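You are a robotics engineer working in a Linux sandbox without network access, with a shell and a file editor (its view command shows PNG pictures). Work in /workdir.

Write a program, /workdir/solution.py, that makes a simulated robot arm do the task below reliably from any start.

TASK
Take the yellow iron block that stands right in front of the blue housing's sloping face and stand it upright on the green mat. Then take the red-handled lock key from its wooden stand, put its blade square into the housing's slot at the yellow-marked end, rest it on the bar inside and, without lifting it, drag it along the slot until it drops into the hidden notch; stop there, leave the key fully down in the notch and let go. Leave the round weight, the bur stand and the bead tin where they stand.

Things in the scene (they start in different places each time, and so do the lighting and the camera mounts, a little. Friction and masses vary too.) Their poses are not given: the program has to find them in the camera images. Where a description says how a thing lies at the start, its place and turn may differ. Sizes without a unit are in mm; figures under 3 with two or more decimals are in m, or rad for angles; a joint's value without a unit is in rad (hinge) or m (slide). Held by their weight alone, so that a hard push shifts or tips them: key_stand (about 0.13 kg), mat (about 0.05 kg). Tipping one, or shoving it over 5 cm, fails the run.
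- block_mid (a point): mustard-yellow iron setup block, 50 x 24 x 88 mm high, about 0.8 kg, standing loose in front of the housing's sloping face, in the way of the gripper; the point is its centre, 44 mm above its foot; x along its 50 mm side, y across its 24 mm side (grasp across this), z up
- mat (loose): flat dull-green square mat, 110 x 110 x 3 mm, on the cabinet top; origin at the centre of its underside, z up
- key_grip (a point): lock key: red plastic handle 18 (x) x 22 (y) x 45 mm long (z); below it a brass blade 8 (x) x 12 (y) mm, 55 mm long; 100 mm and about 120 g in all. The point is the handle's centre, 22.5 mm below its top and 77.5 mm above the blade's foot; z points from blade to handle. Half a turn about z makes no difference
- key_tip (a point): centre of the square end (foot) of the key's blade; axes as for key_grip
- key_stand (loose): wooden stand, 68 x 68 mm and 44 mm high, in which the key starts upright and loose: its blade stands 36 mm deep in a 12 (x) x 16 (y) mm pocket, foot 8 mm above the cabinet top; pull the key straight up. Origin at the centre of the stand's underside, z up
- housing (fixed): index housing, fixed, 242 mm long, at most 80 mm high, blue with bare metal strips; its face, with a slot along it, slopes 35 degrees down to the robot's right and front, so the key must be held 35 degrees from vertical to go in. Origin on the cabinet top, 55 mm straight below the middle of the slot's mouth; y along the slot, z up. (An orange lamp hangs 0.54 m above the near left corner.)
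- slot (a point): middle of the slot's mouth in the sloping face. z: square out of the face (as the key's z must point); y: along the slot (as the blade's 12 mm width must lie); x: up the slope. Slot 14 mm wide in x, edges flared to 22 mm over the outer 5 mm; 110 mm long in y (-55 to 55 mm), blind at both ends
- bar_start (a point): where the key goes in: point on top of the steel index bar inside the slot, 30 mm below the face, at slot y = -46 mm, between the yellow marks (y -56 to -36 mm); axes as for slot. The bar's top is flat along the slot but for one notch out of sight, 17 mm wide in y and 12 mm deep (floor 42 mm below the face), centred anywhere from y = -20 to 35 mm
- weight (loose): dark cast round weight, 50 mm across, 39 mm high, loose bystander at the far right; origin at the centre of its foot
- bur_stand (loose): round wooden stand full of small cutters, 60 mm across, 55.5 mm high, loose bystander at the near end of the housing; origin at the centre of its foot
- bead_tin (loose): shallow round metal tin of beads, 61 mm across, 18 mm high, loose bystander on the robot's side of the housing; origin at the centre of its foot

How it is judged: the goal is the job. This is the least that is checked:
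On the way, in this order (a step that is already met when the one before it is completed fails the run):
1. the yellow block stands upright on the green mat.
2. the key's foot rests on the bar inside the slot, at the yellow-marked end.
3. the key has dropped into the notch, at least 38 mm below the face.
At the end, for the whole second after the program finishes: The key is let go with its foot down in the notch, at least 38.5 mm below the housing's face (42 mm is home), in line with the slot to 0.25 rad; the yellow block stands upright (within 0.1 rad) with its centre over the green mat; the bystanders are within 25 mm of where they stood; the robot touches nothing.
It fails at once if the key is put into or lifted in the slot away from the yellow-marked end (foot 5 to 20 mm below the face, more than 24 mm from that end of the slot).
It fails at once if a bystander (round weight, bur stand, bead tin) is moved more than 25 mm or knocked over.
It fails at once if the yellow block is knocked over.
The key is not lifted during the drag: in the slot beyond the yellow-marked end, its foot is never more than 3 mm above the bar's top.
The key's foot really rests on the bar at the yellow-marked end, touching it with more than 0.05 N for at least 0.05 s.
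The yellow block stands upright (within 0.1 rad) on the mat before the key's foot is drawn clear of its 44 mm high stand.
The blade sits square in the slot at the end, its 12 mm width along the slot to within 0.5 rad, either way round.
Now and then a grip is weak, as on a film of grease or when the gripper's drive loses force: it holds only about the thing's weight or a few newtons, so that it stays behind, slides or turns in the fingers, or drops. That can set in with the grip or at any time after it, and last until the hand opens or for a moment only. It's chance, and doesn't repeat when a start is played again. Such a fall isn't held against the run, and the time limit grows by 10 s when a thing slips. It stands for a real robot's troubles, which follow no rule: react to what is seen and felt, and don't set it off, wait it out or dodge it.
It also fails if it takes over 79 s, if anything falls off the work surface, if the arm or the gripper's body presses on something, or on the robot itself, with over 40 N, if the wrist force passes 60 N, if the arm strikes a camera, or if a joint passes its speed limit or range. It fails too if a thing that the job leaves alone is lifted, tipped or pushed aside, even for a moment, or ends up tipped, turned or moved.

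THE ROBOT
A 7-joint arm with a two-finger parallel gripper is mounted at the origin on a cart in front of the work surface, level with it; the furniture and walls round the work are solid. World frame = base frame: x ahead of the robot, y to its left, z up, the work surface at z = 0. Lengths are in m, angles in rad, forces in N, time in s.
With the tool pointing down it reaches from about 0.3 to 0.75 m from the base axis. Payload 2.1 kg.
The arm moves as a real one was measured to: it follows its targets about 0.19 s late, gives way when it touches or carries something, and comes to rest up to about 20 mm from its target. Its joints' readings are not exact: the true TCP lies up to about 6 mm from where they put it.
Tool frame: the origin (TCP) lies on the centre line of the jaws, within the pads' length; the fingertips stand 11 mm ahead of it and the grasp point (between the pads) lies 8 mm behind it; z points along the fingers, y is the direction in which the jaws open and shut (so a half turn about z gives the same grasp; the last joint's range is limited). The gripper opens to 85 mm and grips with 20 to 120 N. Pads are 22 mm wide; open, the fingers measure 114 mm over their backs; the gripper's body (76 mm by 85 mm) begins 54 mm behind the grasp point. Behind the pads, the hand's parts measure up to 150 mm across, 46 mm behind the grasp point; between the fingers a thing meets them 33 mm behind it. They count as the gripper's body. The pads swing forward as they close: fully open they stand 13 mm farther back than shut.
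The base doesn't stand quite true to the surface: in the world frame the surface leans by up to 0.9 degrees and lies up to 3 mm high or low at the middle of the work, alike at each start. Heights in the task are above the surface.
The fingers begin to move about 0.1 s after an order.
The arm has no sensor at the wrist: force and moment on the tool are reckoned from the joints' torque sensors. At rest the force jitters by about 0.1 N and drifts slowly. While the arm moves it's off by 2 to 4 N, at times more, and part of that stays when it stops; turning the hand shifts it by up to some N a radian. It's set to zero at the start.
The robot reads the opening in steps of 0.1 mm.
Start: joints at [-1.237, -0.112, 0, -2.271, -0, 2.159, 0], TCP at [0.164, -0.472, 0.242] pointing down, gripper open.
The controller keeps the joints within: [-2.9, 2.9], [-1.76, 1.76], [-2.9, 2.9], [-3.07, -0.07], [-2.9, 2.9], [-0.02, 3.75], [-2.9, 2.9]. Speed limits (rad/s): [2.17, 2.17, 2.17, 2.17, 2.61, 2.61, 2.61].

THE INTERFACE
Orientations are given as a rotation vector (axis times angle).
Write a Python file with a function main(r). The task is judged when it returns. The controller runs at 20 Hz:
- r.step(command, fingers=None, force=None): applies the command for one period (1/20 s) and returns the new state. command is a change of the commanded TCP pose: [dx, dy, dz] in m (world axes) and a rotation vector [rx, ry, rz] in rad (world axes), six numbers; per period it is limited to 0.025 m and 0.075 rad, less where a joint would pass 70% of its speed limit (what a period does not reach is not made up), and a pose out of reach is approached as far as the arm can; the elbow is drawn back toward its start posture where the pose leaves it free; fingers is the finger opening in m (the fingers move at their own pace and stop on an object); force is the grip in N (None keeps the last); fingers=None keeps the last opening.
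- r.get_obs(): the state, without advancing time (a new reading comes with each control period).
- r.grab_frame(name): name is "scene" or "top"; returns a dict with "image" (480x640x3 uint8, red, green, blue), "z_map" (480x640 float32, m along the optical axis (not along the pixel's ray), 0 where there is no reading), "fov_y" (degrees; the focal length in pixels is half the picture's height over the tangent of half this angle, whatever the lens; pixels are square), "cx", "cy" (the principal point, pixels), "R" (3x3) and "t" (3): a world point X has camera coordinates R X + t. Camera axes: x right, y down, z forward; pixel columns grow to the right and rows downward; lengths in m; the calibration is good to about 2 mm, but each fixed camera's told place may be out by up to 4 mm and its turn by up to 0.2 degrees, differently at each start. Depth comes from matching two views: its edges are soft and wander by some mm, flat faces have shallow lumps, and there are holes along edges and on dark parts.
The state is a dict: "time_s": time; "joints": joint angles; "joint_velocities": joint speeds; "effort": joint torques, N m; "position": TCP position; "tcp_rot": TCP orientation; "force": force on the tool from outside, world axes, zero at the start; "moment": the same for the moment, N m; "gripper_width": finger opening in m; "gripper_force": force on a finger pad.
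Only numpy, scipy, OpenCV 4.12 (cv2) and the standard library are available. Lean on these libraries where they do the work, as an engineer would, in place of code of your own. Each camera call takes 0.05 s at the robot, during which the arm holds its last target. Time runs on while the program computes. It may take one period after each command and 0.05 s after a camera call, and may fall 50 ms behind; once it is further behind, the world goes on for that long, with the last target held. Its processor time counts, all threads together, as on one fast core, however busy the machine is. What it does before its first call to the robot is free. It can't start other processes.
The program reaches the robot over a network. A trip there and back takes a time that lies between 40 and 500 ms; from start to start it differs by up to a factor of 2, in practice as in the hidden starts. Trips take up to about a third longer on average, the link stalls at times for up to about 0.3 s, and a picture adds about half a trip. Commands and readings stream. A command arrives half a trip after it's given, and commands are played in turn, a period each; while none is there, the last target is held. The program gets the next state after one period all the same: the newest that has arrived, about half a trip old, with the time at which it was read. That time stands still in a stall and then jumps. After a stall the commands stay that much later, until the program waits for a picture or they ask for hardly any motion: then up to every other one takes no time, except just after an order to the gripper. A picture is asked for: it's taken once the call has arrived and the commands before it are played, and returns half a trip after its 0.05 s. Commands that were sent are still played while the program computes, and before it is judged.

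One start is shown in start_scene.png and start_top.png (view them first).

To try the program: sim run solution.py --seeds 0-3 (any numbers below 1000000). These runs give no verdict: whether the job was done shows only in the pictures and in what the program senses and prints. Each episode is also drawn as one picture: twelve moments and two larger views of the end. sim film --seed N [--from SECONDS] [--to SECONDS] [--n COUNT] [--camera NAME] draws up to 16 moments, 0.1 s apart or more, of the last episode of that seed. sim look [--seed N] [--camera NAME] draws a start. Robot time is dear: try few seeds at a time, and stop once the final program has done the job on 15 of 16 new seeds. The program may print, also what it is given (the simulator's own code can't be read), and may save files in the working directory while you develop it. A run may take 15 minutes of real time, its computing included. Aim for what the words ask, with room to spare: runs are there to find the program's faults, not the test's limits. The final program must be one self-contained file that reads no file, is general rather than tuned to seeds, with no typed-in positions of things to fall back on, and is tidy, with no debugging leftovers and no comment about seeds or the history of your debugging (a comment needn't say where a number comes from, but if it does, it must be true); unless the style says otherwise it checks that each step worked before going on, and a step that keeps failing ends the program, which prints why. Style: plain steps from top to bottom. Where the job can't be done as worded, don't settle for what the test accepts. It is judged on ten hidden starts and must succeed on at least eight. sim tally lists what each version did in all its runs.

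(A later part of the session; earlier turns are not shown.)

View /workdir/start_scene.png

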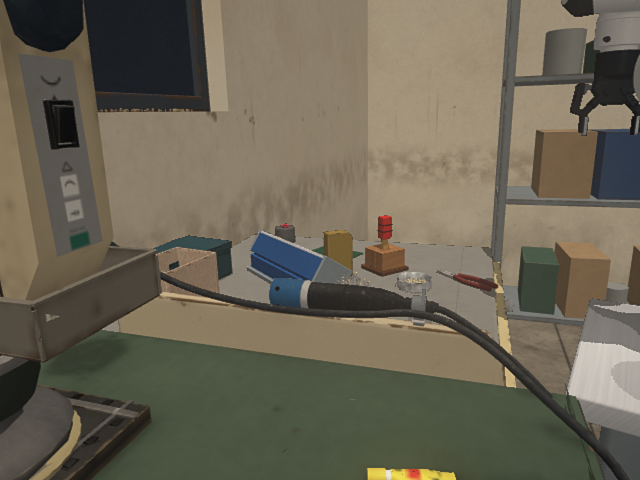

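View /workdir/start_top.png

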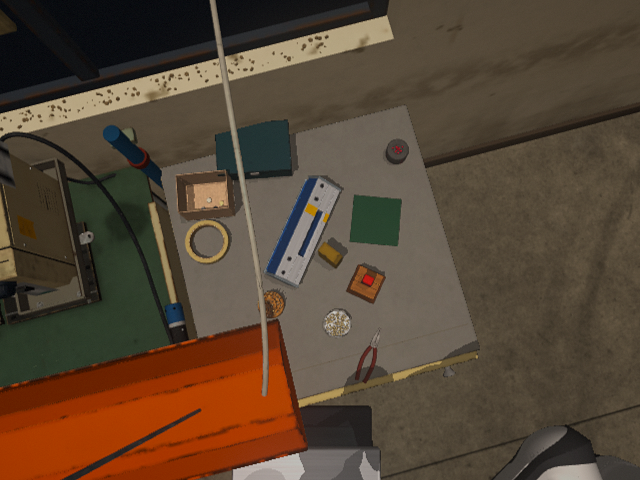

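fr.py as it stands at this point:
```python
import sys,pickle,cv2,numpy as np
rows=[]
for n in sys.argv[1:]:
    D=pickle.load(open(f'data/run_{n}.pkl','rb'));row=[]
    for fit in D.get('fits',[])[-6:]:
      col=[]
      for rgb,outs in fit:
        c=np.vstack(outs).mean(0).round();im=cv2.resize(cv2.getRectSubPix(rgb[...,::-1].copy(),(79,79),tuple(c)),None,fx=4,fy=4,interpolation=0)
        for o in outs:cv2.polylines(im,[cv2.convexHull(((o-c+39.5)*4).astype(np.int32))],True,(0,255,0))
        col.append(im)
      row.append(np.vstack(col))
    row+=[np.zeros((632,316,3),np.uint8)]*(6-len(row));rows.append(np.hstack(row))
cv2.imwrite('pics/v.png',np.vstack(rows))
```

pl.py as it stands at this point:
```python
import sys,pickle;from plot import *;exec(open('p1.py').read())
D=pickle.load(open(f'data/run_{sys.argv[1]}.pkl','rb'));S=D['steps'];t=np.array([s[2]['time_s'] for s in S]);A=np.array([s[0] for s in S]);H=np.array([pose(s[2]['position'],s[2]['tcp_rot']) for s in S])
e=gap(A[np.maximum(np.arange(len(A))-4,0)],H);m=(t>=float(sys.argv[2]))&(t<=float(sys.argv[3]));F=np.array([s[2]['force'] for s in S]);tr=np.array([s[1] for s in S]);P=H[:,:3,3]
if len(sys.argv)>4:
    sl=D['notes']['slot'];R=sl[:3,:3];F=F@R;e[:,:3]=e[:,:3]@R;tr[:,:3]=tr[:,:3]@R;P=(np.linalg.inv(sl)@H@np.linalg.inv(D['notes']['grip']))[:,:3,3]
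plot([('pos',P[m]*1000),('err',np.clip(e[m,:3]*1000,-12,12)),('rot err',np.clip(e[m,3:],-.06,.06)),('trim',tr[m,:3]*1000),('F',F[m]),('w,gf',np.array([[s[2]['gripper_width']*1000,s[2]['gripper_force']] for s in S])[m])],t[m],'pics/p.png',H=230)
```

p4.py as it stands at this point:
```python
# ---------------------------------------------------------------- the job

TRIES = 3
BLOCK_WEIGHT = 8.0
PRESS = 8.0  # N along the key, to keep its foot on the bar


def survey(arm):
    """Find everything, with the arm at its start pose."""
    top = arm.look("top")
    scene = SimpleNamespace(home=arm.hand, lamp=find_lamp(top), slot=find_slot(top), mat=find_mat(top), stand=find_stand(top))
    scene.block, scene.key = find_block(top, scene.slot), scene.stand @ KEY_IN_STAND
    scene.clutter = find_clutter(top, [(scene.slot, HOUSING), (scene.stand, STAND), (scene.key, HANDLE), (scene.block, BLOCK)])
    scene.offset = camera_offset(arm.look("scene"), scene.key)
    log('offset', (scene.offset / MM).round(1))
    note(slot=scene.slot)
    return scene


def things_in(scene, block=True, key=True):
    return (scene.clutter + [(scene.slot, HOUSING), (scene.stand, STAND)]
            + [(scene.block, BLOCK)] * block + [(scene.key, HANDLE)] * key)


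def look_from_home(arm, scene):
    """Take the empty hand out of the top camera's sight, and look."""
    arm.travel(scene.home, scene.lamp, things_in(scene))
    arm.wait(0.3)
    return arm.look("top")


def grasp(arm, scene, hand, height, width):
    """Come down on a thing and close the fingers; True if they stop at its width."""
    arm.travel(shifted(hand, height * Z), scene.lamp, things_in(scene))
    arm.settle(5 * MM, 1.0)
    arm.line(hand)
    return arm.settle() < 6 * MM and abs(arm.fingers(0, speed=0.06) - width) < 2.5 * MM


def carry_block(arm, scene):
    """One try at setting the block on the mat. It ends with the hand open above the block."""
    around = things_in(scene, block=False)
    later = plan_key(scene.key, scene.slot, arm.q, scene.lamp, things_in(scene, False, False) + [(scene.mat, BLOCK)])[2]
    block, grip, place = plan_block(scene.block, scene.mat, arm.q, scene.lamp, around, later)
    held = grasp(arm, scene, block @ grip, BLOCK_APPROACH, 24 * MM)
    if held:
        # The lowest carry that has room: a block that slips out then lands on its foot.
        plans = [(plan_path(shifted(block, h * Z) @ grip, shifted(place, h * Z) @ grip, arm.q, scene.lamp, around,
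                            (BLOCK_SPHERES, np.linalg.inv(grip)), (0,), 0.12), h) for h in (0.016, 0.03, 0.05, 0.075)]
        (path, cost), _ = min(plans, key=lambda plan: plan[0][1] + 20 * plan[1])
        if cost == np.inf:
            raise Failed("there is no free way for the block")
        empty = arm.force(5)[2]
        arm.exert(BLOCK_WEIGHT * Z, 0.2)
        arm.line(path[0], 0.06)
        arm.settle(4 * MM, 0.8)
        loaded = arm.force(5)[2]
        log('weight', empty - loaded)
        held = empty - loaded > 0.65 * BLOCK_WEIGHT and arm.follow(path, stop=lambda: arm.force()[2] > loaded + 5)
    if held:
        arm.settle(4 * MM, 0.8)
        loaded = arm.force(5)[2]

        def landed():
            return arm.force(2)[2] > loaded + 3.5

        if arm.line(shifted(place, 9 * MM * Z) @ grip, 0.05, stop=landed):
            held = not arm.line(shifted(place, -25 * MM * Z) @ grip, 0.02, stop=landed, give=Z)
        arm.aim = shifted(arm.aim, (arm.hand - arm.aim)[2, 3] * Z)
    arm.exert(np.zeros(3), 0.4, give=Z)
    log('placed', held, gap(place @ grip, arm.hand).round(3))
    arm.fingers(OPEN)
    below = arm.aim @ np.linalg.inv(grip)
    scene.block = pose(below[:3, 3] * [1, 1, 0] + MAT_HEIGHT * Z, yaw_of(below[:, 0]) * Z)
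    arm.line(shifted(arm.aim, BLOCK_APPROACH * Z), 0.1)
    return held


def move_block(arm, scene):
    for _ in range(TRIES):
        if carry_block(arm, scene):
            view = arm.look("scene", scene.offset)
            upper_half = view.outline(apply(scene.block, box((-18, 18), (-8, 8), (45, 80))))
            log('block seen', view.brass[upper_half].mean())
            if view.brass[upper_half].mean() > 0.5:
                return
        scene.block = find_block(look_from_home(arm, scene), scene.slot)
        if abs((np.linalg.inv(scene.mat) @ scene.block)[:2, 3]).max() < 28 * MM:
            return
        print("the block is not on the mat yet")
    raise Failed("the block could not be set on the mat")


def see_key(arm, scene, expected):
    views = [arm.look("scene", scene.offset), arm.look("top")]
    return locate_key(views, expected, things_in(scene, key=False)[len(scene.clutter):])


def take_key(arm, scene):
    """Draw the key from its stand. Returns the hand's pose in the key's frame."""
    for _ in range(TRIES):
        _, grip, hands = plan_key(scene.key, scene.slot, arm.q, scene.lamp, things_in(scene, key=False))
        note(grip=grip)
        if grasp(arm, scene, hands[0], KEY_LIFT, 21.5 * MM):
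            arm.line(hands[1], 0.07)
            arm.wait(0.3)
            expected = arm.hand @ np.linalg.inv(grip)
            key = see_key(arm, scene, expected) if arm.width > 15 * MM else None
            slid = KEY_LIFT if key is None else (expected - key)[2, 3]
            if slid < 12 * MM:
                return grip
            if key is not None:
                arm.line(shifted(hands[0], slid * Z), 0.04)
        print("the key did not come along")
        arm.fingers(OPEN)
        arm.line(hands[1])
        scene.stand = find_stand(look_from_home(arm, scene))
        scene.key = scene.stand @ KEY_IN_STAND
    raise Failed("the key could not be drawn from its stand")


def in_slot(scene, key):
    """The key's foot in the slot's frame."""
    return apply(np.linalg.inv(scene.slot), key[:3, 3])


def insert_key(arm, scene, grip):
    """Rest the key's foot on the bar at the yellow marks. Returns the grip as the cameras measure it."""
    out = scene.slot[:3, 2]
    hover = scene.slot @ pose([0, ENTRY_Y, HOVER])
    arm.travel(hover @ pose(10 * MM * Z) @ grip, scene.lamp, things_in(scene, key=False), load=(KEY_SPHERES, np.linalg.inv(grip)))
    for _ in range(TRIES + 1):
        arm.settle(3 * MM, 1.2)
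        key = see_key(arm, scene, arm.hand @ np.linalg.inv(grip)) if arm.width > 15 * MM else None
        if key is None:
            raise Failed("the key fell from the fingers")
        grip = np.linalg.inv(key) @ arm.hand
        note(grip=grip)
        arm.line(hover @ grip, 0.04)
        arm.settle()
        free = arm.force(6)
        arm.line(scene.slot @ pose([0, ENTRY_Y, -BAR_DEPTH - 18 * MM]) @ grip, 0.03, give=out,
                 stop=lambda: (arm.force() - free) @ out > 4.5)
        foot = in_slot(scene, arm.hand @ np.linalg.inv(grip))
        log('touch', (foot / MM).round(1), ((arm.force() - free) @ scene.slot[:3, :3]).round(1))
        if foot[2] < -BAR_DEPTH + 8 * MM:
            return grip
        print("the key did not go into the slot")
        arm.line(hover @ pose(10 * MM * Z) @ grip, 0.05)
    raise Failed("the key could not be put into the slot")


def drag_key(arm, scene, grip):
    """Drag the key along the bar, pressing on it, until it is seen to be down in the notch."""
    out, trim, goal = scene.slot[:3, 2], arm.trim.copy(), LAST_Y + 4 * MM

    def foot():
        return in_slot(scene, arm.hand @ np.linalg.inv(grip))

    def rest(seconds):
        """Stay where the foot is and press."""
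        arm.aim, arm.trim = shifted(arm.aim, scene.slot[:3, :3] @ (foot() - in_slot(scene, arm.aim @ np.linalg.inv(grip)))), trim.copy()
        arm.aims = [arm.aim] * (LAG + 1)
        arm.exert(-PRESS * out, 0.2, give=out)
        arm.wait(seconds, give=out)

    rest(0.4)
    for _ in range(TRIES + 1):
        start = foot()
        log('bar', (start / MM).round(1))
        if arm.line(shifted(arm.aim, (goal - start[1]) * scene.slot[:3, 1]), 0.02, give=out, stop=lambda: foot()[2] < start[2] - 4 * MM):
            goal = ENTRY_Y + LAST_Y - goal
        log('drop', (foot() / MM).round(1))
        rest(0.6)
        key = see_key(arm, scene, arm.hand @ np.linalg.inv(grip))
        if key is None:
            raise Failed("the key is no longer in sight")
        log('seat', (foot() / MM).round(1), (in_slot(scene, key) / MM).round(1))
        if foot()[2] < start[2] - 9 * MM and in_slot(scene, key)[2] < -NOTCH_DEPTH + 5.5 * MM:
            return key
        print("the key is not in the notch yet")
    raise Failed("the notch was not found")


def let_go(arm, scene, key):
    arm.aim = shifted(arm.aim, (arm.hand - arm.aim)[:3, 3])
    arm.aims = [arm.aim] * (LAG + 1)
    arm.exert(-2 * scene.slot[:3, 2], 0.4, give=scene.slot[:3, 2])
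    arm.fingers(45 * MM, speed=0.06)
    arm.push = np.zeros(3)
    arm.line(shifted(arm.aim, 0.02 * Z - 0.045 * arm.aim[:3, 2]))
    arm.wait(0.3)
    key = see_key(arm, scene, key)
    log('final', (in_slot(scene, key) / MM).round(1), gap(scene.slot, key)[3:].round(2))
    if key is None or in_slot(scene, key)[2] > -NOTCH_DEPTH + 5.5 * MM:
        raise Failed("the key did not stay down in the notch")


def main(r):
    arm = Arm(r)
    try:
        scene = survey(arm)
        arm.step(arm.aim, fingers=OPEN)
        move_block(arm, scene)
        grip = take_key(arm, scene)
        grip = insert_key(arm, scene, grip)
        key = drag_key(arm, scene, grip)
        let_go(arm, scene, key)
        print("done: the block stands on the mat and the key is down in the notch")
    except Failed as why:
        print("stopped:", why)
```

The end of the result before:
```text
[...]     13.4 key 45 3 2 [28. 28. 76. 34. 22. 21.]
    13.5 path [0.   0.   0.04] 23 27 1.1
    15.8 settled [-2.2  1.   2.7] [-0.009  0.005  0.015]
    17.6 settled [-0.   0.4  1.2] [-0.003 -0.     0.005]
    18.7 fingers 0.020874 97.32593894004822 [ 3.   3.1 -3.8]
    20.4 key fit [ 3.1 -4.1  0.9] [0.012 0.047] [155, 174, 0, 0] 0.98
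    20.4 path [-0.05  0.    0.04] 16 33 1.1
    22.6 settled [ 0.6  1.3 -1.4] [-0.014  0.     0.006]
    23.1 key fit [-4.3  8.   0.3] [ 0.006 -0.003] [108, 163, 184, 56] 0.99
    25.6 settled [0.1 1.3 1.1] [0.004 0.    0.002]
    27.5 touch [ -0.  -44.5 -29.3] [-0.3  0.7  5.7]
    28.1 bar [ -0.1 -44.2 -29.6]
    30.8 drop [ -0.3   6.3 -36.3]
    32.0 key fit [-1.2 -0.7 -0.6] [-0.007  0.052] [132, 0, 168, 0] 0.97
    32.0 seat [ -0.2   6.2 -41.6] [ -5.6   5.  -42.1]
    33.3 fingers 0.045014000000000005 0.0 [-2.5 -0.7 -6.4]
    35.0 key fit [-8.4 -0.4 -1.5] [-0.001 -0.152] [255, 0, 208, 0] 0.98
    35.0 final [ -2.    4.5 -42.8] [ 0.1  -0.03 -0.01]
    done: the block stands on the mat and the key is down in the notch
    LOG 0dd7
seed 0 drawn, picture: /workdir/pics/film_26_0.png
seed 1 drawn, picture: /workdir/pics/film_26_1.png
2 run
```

```bash
cd /workdir; python fr.py 3007 0dd7; python pl.py 3007 26 42 s
```

View /workdir/pics/v.png

View /workdir/pics/p.png

View /workdir/pics/film_26_0.png

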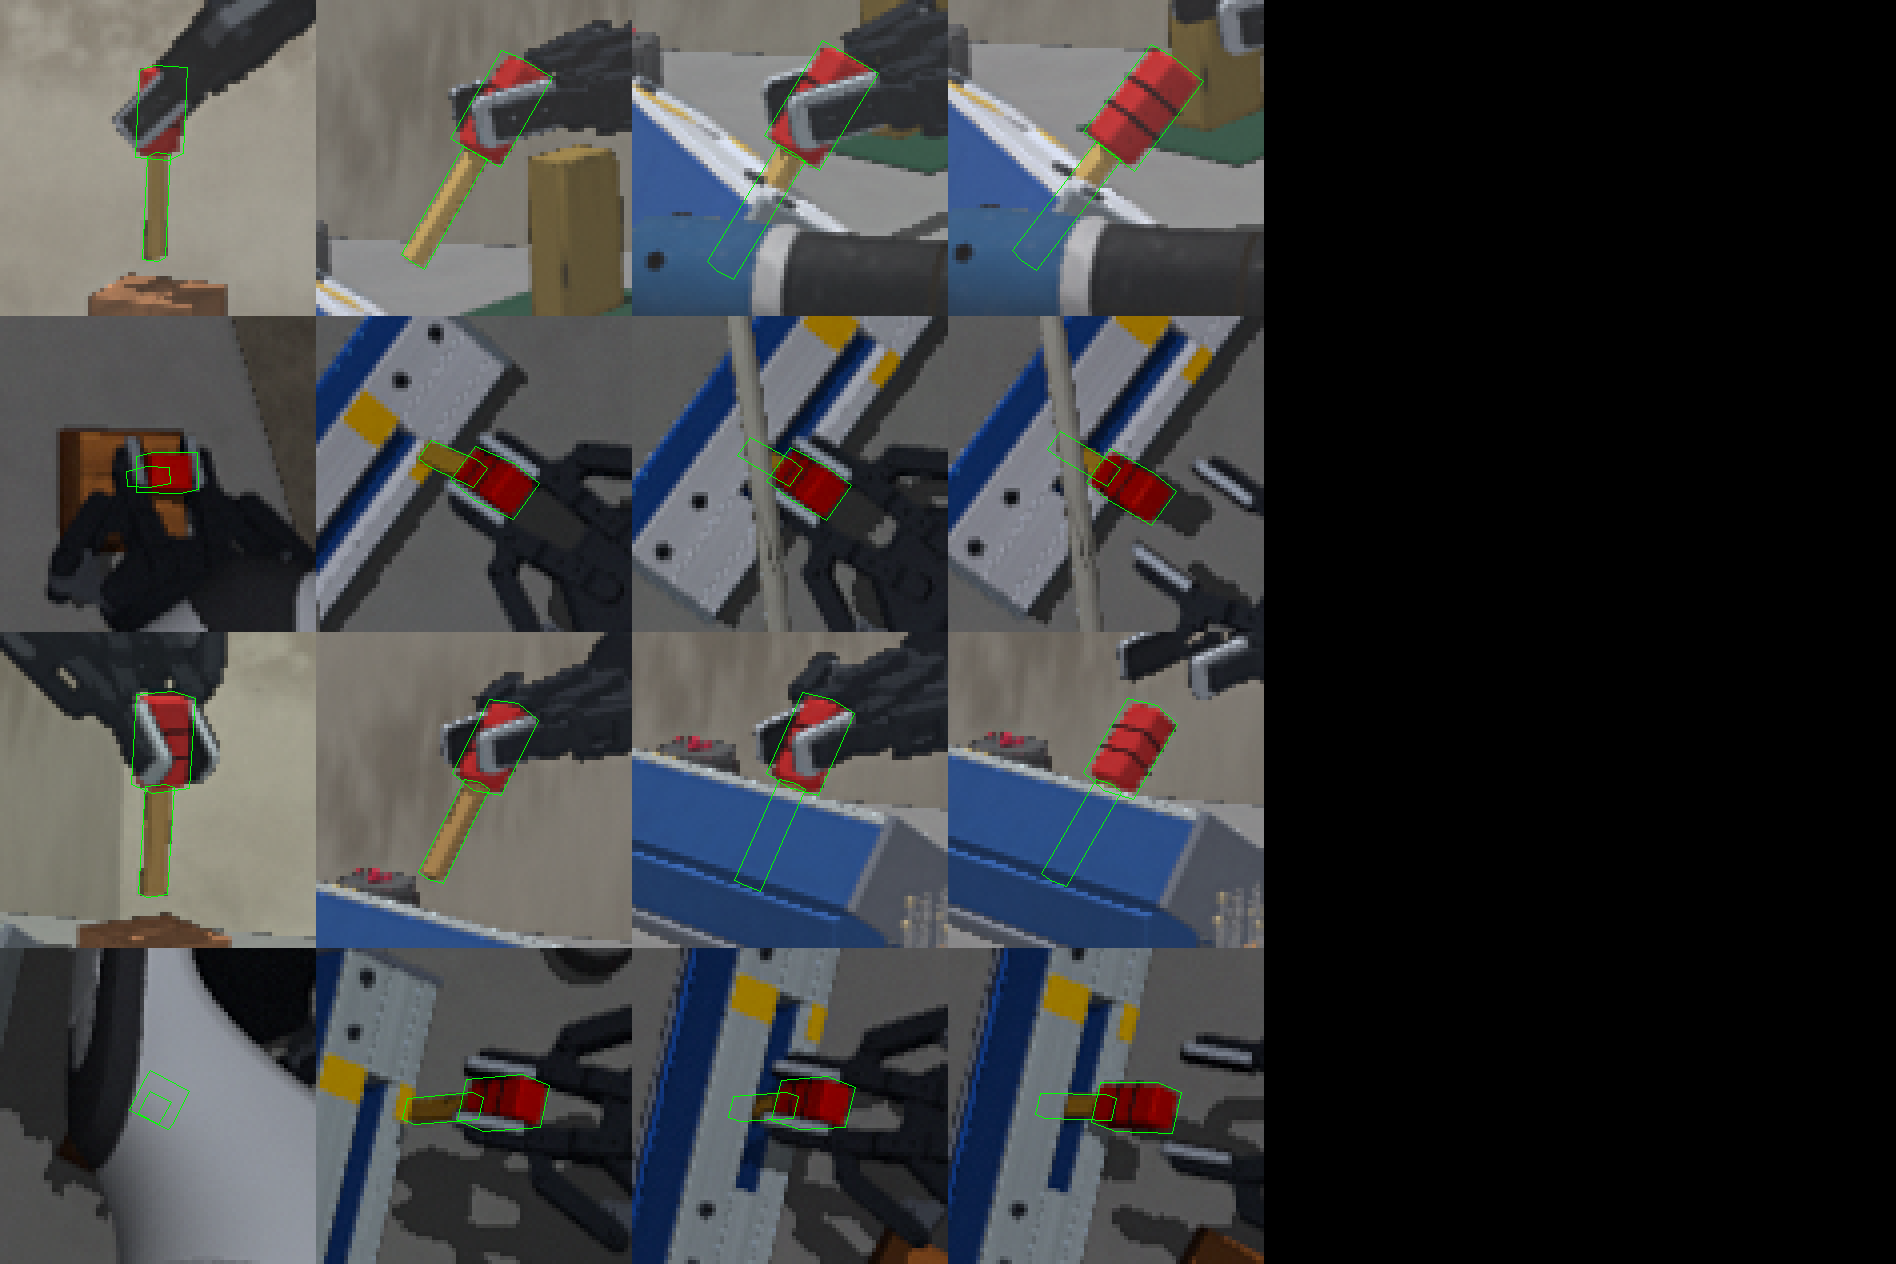

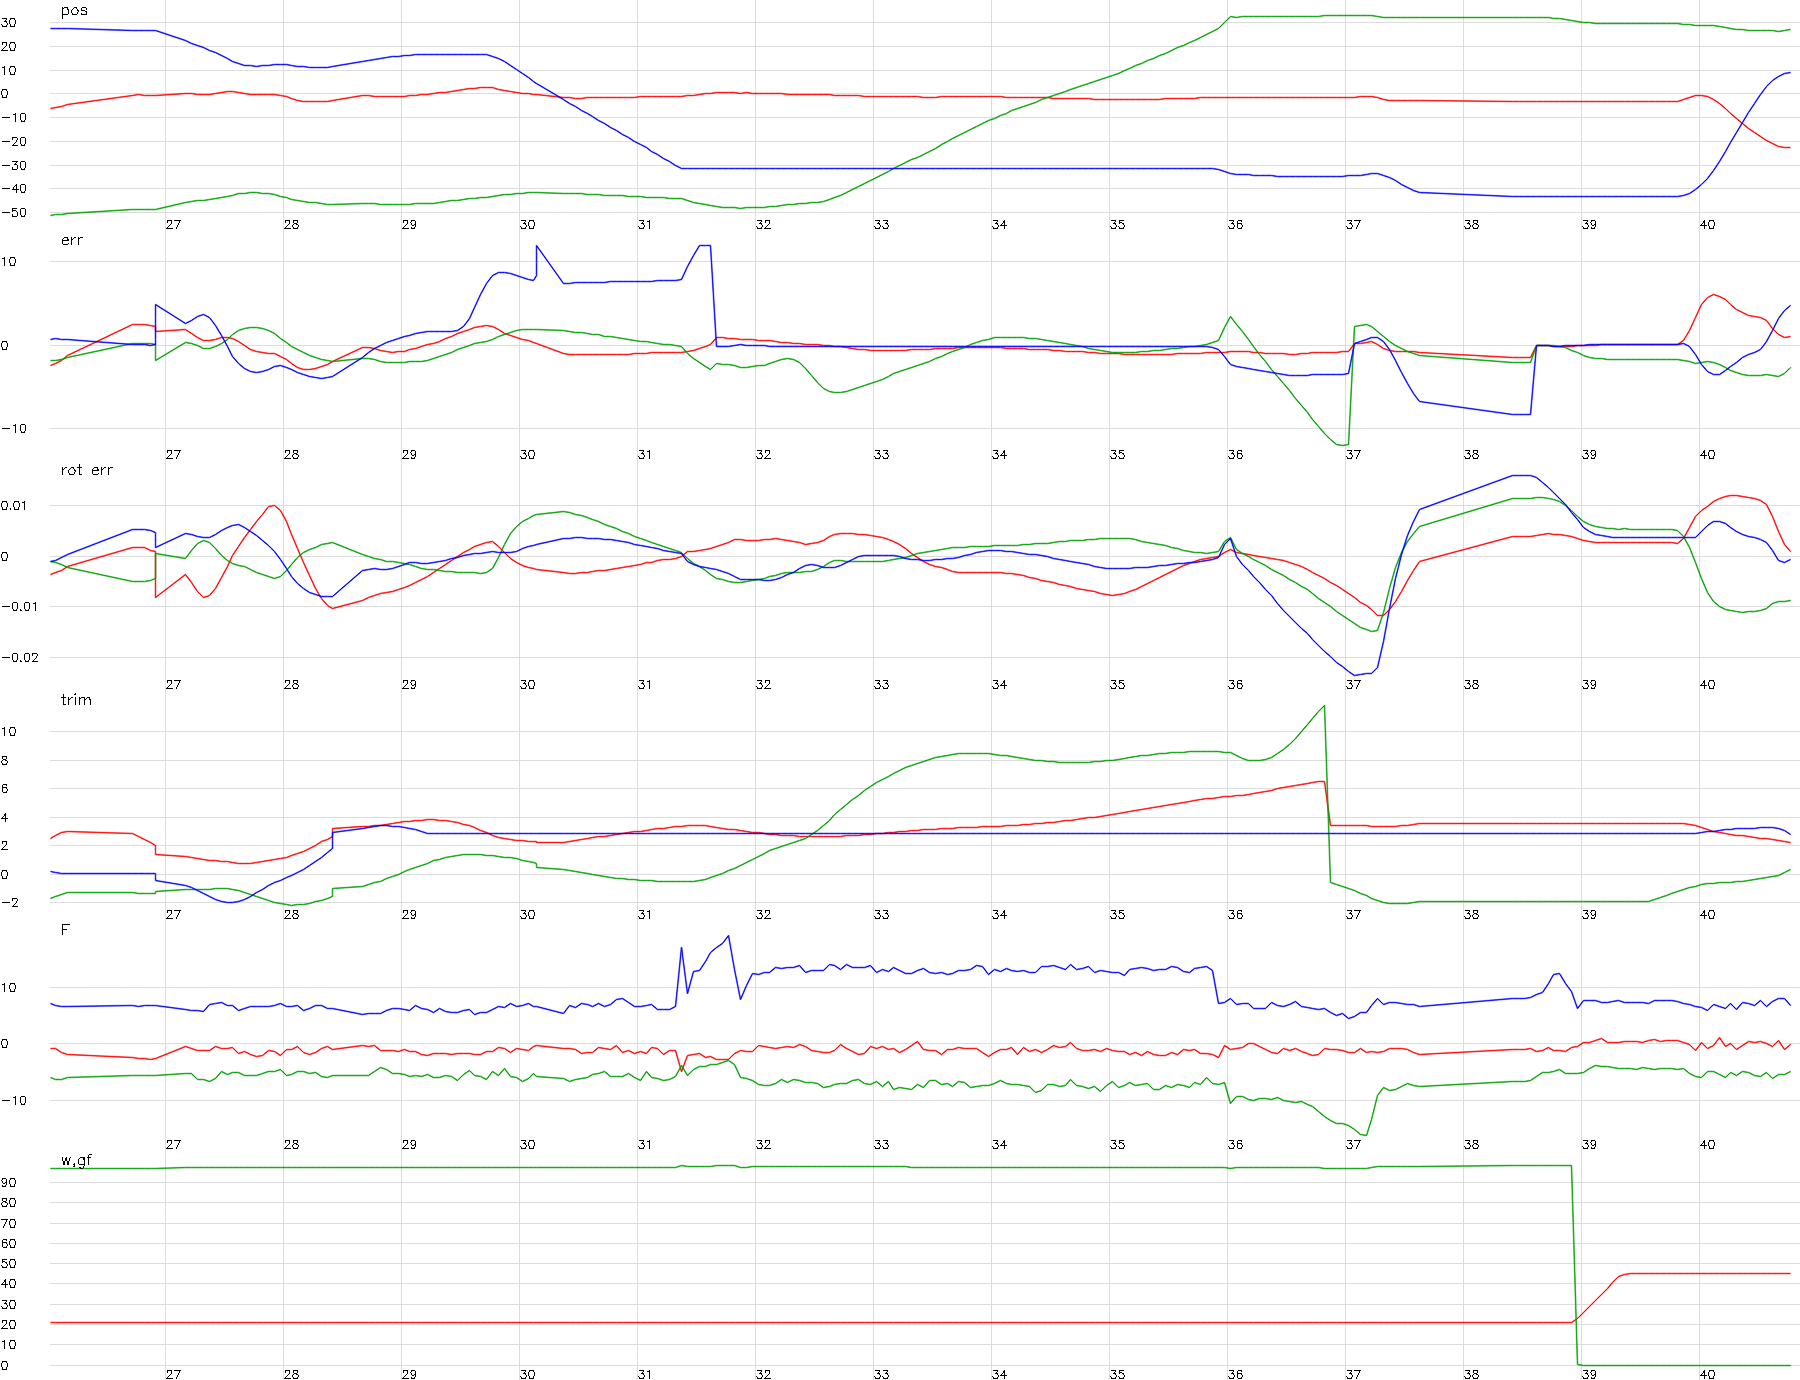

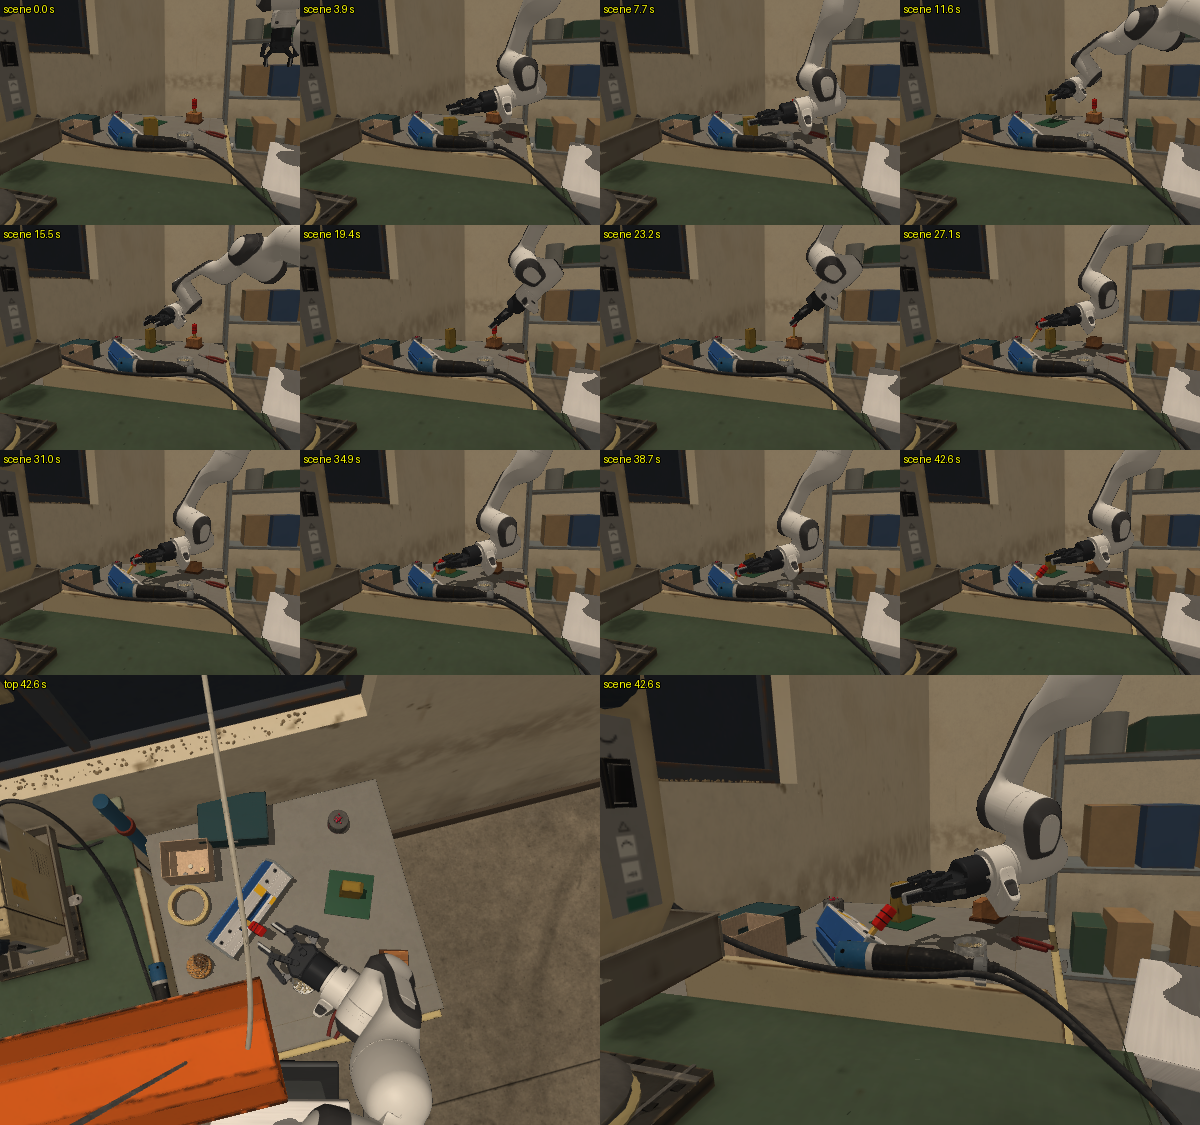

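```bash
cd /workdir; python - <<'E'
s=open('p4.py').read()
s=s.replace('''        start = foot()
        log('bar', (start / MM).round(1))
''','''        start = foot()
        levels = [start[2]] * 20

        def sunk():
            levels.append(foot()[2])
            return levels[-1] < levels[-20] - 2 * MM

        log('bar', (start / MM).round(1))
''').replace("stop=lambda: foot()[2] < start[2] - 4 * MM","stop=sunk")
open('p4.py','w').write(s)
E
cat p1.py p2.py p3.py p4.py dev.py > try.py; sim run try.py --seeds 2-9 > o.txt; grep -v -e settled -e ' path ' -e drawn o.txt
```

```text
seed 2: stopped at 37.24 s: the arm or the gripper's body pressed on something with over 40 N (arm upper2 on hood_lamp_c0) (37.24 s, 1.37 s of it while the program computed)
  peaks (forces smoothed over 0.04 s; joint_speed as a share of its limit): {'wrist_N': 12.94, 'joint_speed': 0.47}
  printed:
    0.3 offset [3.1 0.2 5.5]
    0.4 key 25 3 2 [25. 48. 29. 10. 11. 21.]
    0.5 block 65 1 2 23.0
    0.5 place 15.0 33.0
    6.0 fingers 0.023430000000000003 97.64915943145752 [-1.5 -1.7 -0.2]
    7.3 weight 9.055021073719317
    11.5 placed True [ 0.002 -0.001  0.001  0.003 -0.006 -0.001]
    12.2 fingers 0.060066 0.0 [-0.2 -1.5 -1.8]
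    13.0 block seen 1.0
    13.1 key 25 3 2 [25. 48. 29. 10. 11. 21.]
    17.9 fingers 0.020732 97.65066862106323 [ 0.2  0.4 -0.8]
    19.7 key fit [ 1.2 -1.5 -1.5] [-0.     0.016] [191, 180, 104, 0] 0.98
    23.1 key fit [ 2.2 -2.9  0.5] [-0.003  0.02 ] [128, 189, 175, 14] 0.98
    26.8 touch [ -0.5 -43.6 -31.3] [-1.3  0.3  1.2]
    27.4 bar [ -2.1 -44.8 -31.8]
    30.8 drop [  0.1  23.6 -34.9]
    32.1 key fit [ 0.2 -0.1  0.9] [-0.003 -0.004] [154, 47, 165, 0] 0.98
    32.1 seat [ -0.6  23.3 -36.8] [  0.1  22.9 -35.8]
    the key is not in the notch yet
    32.1 bar [ -0.6  23.3 -36.8]
    33.4 drop [  0.5  23.8 -37.5]
    34.7 key fit [0.2 0.  1. ] [-0.004 -0.005] [157, 40, 164, 0] 0.97
    34.7 seat [  0.   23.3 -38.7] [  0.7  22.9 -37.6]
    the key is not in the notch yet
    34.7 bar [  0.   23.3 -38.7]
    LOG 304d
seed 3: ran (43.06 s, 1.44 s of it while the program computed)
  peaks (forces smoothed over 0.04 s; joint_speed as a share of its limit): {'wrist_N': 13.01, 'joint_speed': 0.65}
  printed:
    0.4 offset [-3.5 -2.1 -0.5]
    0.4 key 35 0 2 [ 2.  5. 24. 24. 11.  4.]
    0.5 block 60 1 4 8.0
    0.5 place 0.0 47.0
    6.0 fingers 0.023004 97.23875239491463 [ 1.  -1.8 -0.7]
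    7.6 weight 8.61338365947308
    13.6 placed True [ 0.     0.     0.003  0.001 -0.    -0.001]
    14.4 fingers 0.060066 0.0 [ 0.1 -0.6 -0.6]
    15.3 block seen 1.0
    15.4 key 35 0 2 [ 2.  5. 24. 24. 11.  4.]
    23.2 fingers 0.020306 97.53276586532593 [-1.7  0.6  1.3]
    24.9 key fit [ 6.  -4.   2.3] [0.006 0.069] [52, 174, 124, 0] 0.96
    29.5 key fit [5.  0.3 5.1] [0.    0.028] [225, 207, 180, 8] 0.98
    34.0 touch [  0.1 -48.5 -29.4] [-0.1  1.7  6.2]
    34.6 bar [  0.  -47.9 -29.5]
    37.4 drop [  0.2   8.3 -33.5]
    38.7 key fit [-3.5 -2.1 -1.6] [0.001 0.034] [268, 12, 158, 0] 0.95
    38.7 seat [  0.1   8.  -41.5] [ -6.2   6.  -43.1]
    40.0 fingers 0.045014000000000005 0.0 [-2.9 -1.8 -0.6]
    41.7 key fit [-7.2  0.1 -1.3] [-0.    -0.167] [362, 12, 189, 0] 0.96
    41.7 final [ -0.1   6.1 -43.5] [ 0.12 -0.05  0.01]
    done: the block stands on the mat and the key is down in the notch
    LOG 4ee7
seed 4: ran (35.65 s, 1.31 s of it while the program computed)
  peaks (forces smoothed over 0.04 s; joint_speed as a share of its limit): {'wrist_N': 7.41, 'joint_speed': 0.52}
  printed:
    0.3 offset [-5.7 -2.2 -4.1]
    0.4 key 20 3 2 [26. 58. 36. 32. 20. 18.]
    0.4 block 55 1 2 25.0
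    0.4 place 0.0 42.0
    6.2 fingers 0.023288000000000003 97.65352964401245 [-1.3  1.6 -0.6]
    7.3 weight 7.88847513253996
    11.0 placed True [ 0.001  0.     0.002  0.005 -0.003  0.004]
    11.8 fingers 0.060066 0.0 [ 1.   2.7 -1.5]
    12.6 block seen 1.0
    12.7 key 20 1 2 [26. 37. 36. 32. 20. 18.]
    18.4 fingers 0.020448 97.6060402393341 [3.5 5.4 1.9]
    20.1 key fit [-0.3  0.2 -2.6] [-0.005 -0.002] [33, 124, 101, 0] 0.98
    23.6 key fit [ 4.8  6.  -0.7] [-0.013  0.04 ] [194, 174, 194, 31] 0.99
    27.6 touch [ -0.6 -45.1 -32.8] [-0.8  0.3  5.3]
    28.2 bar [ -1.2 -44.6 -32.9]
    30.2 drop [ -1.   -7.3 -35.9]
    31.4 key fit [ 0.1 -0.   0.4] [-0.002  0.022] [212, 0, 179, 0] 0.99
    31.4 seat [ -1.7  -6.  -44.6] [ -3.3  -6.2 -44.2]
    32.7 fingers 0.045014000000000005 0.0 [-1.3  1.  -2.2]
    34.3 key fit [-10.8   0.6  -1.6] [-0.005 -0.168] [272, 0, 200, 0] 0.99
    34.3 final [ -0.8  -6.  -44.7] [ 0.14 -0.04 -0.  ]
    done: the block stands on the mat and the key is down in the notch
    LOG 44e4
seed 5: ran (36.28 s, 1.49 s of it while the program computed)
  peaks (forces smoothed over 0.04 s; joint_speed as a share of its limit): {'wrist_N': 7.86, 'joint_speed': 0.49}
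  printed:
    0.5 offset [-6.3 -3.4 -2.9]
    0.6 key 20 0 2 [26. 49. 36. 19. 20. 14.]
    0.7 block 60 1 2 33.0
    0.7 place 15.0 24.0
    6.3 fingers 0.023288000000000003 97.81115055084229 [ 1.  -5.8 -0.4]
    7.3 weight 7.300673952612364
    11.2 placed True [-0.001 -0.     0.003 -0.    -0.001  0.002]
    11.9 fingers 0.060066 0.0 [-0.8 -6.2 -0.6]
    12.7 block seen 1.0
    12.8 key 20 0 2 [26. 49. 36. 24. 20. 14.]
    18.6 fingers 0.02059 97.6306164264679 [-2.3 -1.  -1.7]
    20.4 key fit [ 2.3 -5.7 -1.9] [-0.012 -0.016] [59, 135, 52, 0] 0.99
    24.1 key fit [ 2.4  3.  -0.4] [-0.009  0.034] [137, 151, 177, 20] 0.99
    27.6 touch [  0.1 -46.  -31.8] [0.2 1.3 5.5]
    28.2 bar [ -1.5 -45.1 -31.8]
    30.7 drop [  0.1   3.2 -36.2]
    32.0 key fit [ 0.  -0.2  0.5] [0.004 0.036] [174, 8, 162, 0] 0.94
    32.0 seat [ -2.3   2.9 -41.8] [ -5.2   3.  -41.2]
    33.2 fingers 0.045014000000000005 0.0 [-1.2 -8.9 -5. ]
    35.0 key fit [-9.  -0.3 -3.4] [-0.002 -0.172] [270, 1, 184, 0] 0.96
    35.0 final [ -0.6   2.6 -43.7] [ 0.12 -0.06 -0.  ]
    done: the block stands on the mat and the key is down in the notch
    LOG d211
seed 6: ran (35.84 s, 1.47 s of it while the program computed)
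  peaks (forces smoothed over 0.04 s; joint_speed as a share of its limit): {'wrist_N': 7.68, 'joint_speed': 0.33}
  printed:
    0.4 offset [-3.1 -1.3 -2.3]
    0.5 key 20 3 2 [20. 26. 30. 26. 16. 18.]
    0.5 block 50 1 2 26.0
    0.6 place 0.0 38.0
    6.0 fingers 0.023288000000000003 97.75231719017029 [ 0.2 -1.1  2.7]
    7.1 weight 7.200578323848277
    10.5 placed True [ 0.001  0.001  0.002  0.002 -0.001  0.002]
    11.3 fingers 0.060066 0.0 [ 1.2 -1.7  3.1]
    12.1 block seen 1.0
    12.2 key 20 3 2 [20. 26. 30. 26. 16. 18.]
    17.5 fingers 0.020874 97.64088034629822 [-4.5 -0.4  1. ]
    19.3 key fit [1.5 3.  1.3] [0.012 0.033] [52, 132, 0, 0] 0.98
    23.1 key fit [-3.1 -3.8  4.1] [-0.015  0.01 ] [115, 164, 174, 35] 0.99
    26.5 touch [ -1.  -43.6 -32.5] [0.  1.3 6. ]
    27.1 bar [ -1.  -44.5 -32.6]
    30.2 drop [ -1.2  16.3 -35.9]
    31.5 key fit [1.5 0.3 1.7] [-0.002  0.016] [134, 9, 166, 0] 0.99
    31.5 seat [ -1.   16.6 -43.4] [ -0.8  16.7 -41.6]
    32.8 fingers 0.045014000000000005 0.0 [ 0.6 -1.8  3.9]
    34.5 key fit [-10.6  -0.5  -2.3] [-0.003 -0.128] [280, 3, 178, 0] 0.99
    34.5 final [ -1.3  16.  -43.2] [ 0.1  -0.05 -0.01]
    done: the block stands on the mat and the key is down in the notch
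    LOG d652
seed 7: ran (36.07 s, 1.28 s of it while the program computed)
  peaks (forces smoothed over 0.04 s; joint_speed as a share of its limit): {'wrist_N': 7.12, 'joint_speed': 0.41}
  printed:
    0.3 offset [2.7 0.8 3.5]
    0.4 key 40 1 2 [23. 12. 53. 33. 21. 21.]
    0.5 block 75 1 2 31.0
    0.5 place 0.0 52.0
    5.7 fingers 0.023430000000000003 97.27073907852173 [-1.8 -3.8  0.2]
    6.7 weight 7.1590420535705785
    11.7 placed True [ 0.001 -0.003  0.     0.004 -0.005 -0.006]
    12.2 fingers 0.029394000000000003 0.0 [-0.5 -5.   0.4]
    13.2 block seen 1.0
    13.3 key 40 1 2 [23. 12. 53. 33. 21. 21.]
    18.4 fingers 0.020732 97.66456604003906 [-1.9 -4.  -0.8]
    20.1 key fit [ 1.1 -0.7 -0.5] [-0.004  0.016] [43, 95, 102, 0] 0.98
    22.8 key fit [ 0.4 -0.9  1.3] [-0.002  0.01 ] [117, 165, 185, 21] 0.95
    26.0 touch [  0.6 -46.9 -30.3] [-0.3  2.5  5.9]
    26.6 bar [  0.6 -47.9 -30.4]
    30.6 drop [ -0.8  31.3 -33.6]
    31.9 key fit [-1.1 -0.5 -0.3] [ 0.005 -0.002] [156, 26, 173, 0] 0.94
    31.9 seat [ -2.1  30.9 -40. ] [ -3.2  30.7 -39.7]
    33.1 fingers 0.045014000000000005 0.0 [-1.1 -4.  -0.8]
    34.7 key fit [-7.4 -0.1 -3.4] [-0.004 -0.149] [326, 18, 196, 0] 0.97
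    34.7 final [  1.3  30.3 -42.2] [ 0.12 -0.07  0.  ]
    done: the block stands on the mat and the key is down in the notch
    LOG d7a3
seed 8: ran (47.57 s, 1.93 s of it while the program computed)
  peaks (forces smoothed over 0.04 s; joint_speed as a share of its limit): {'wrist_N': 13.8, 'joint_speed': 0.53}
  printed:
    0.5 offset [-4.  -2.1 -1.8]
    0.5 key 35 0 1 [20.  8. 48. 33. 21. 21.]
    0.6 block 65 1 2 30.0
    0.6 place 0.0 30.0
    7.8 fingers 0.023288000000000003 97.37690448760986 [-3.2  3.3  0.8]
    9.1 weight 13.874916539464904
    13.6 placed True [ 0.001  0.     0.003  0.004 -0.002 -0.   ]
    14.4 fingers 0.060066 0.0 [-1.2  4.2 -4.3]
    15.3 block seen 1.0
    15.4 key 40 0 1 [27. 36. 53. 32. 12. 13.]
    22.4 fingers 0.02059 97.36204124987125 [4.9 0.9 1.3]
    24.2 key fit [-0.7 -2.3 -2.9] [-0.005  0.018] [49, 113, 103, 0] 0.98
    27.6 key fit [ 6.3 -5.6 -0.7] [0.002 0.059] [192, 129, 182, 17] 0.92
    31.9 touch [ -4.2 -44.7 -30.4] [-4.2  3.3  5.8]
    32.5 bar [ -4.4 -44.1 -30.6]
    35.4 drop [ -4.4   7.9 -33.1]
    36.6 key fit [-0.3 -3.7 -0.2] [-0.007 -0.073] [214, 0, 176, 0] 0.94
    36.6 seat [ -4.3   7.3 -36.8] [  1.2   3.6 -37. ]
    the key is not in the notch yet
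    36.6 bar [ -4.3   7.3 -36.8]
    38.7 drop [ -4.6  45.2 -30.8]
    39.8 key fit [ 0.1 -3.4 -0. ] [-0.009 -0.052] [215, 47, 182, 0] 0.99
    39.8 seat [ -4.4  46.8 -30.6] [ -0.1  42.6 -30.6]
    the key is not in the notch yet
    39.8 bar [ -4.4  46.8 -30.6]
    42.0 drop [ -4.    9.5 -33.8]
    43.2 key fit [ 0.2 -3.3  0.1] [-0.008 -0.057] [213, 0, 174, 0] 0.94
    43.2 seat [ -4.4   9.3 -42.2] [  0.4   5.4 -41.9]
    44.5 fingers 0.045014000000000005 0.0 [7.  3.2 0.7]
    46.2 key fit [-6.5  0.2 -1. ] [-0.007 -0.085] [333, 0, 190, 0] 0.95
    46.2 final [  0.7   5.  -42.6] [ 0.12 -0.06 -0.01]
    done: the block stands on the mat and the key is down in the notch
    LOG 49c4
seed 9: ran (35.94 s, 1.24 s of it while the program computed)
  peaks (forces smoothed over 0.04 s; joint_speed as a share of its limit): {'wrist_N': 9.5, 'joint_speed': 0.49}
  printed:
    0.4 offset [5.8 3.  1.5]
    0.4 key 15 0 2 [26. 61. 44. 32. 20. 20.]
    0.5 block 50 1 2 30.0
    0.5 place 0.0 45.0
    6.2 fingers 0.023856000000000002 56.611504554748535 [-3.4 -1.9 -2.9]
    7.4 weight 9.264006677343893
    10.5 placed True [ 0.001  0.     0.004  0.    -0.002  0.   ]
    11.3 fingers 0.060066 0.0 [-2.4 -2.1 -1.9]
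    12.1 block seen 1.0
    12.2 key 15 1 2 [26. 61. 44. 32. 20. 20.]
    17.8 fingers 0.021726000000000002 22.989656031131744 [-3.7 -2.8  0.3]
    19.6 key fit [ 2.1  0.5 -2.8] [-0.005  0.012] [24, 112, 26, 0] 0.96
    23.0 key fit [-1.2 -3.9 -3.7] [-0.007  0.005] [110, 153, 163, 33] 0.99
    25.8 touch [  0.2 -44.8 -33.9] [0.3 0.2 5.3]
    26.4 bar [ -0.8 -44.3 -34. ]
    30.4 drop [  0.3  30.  -36.3]
    31.7 key fit [ 0.8 -1.5  2.8] [-0.004  0.03 ] [156, 0, 157, 0] 0.92
    31.7 seat [ -0.5  32.1 -46. ] [ -2.   30.2 -43.1]
    32.9 fingers 0.045014000000000005 0.0 [-1.4 -1.9 -2.1]
    34.6 key fit [-10.8   0.9  -1.3] [-0.005 -0.135] [274, 0, 186, 0] 0.95
    34.6 final [ -2.   30.7 -43.8] [ 0.09 -0.04  0.  ]
    done: the block stands on the mat and the key is down in the notch
    LOG cfcc
8 run
```

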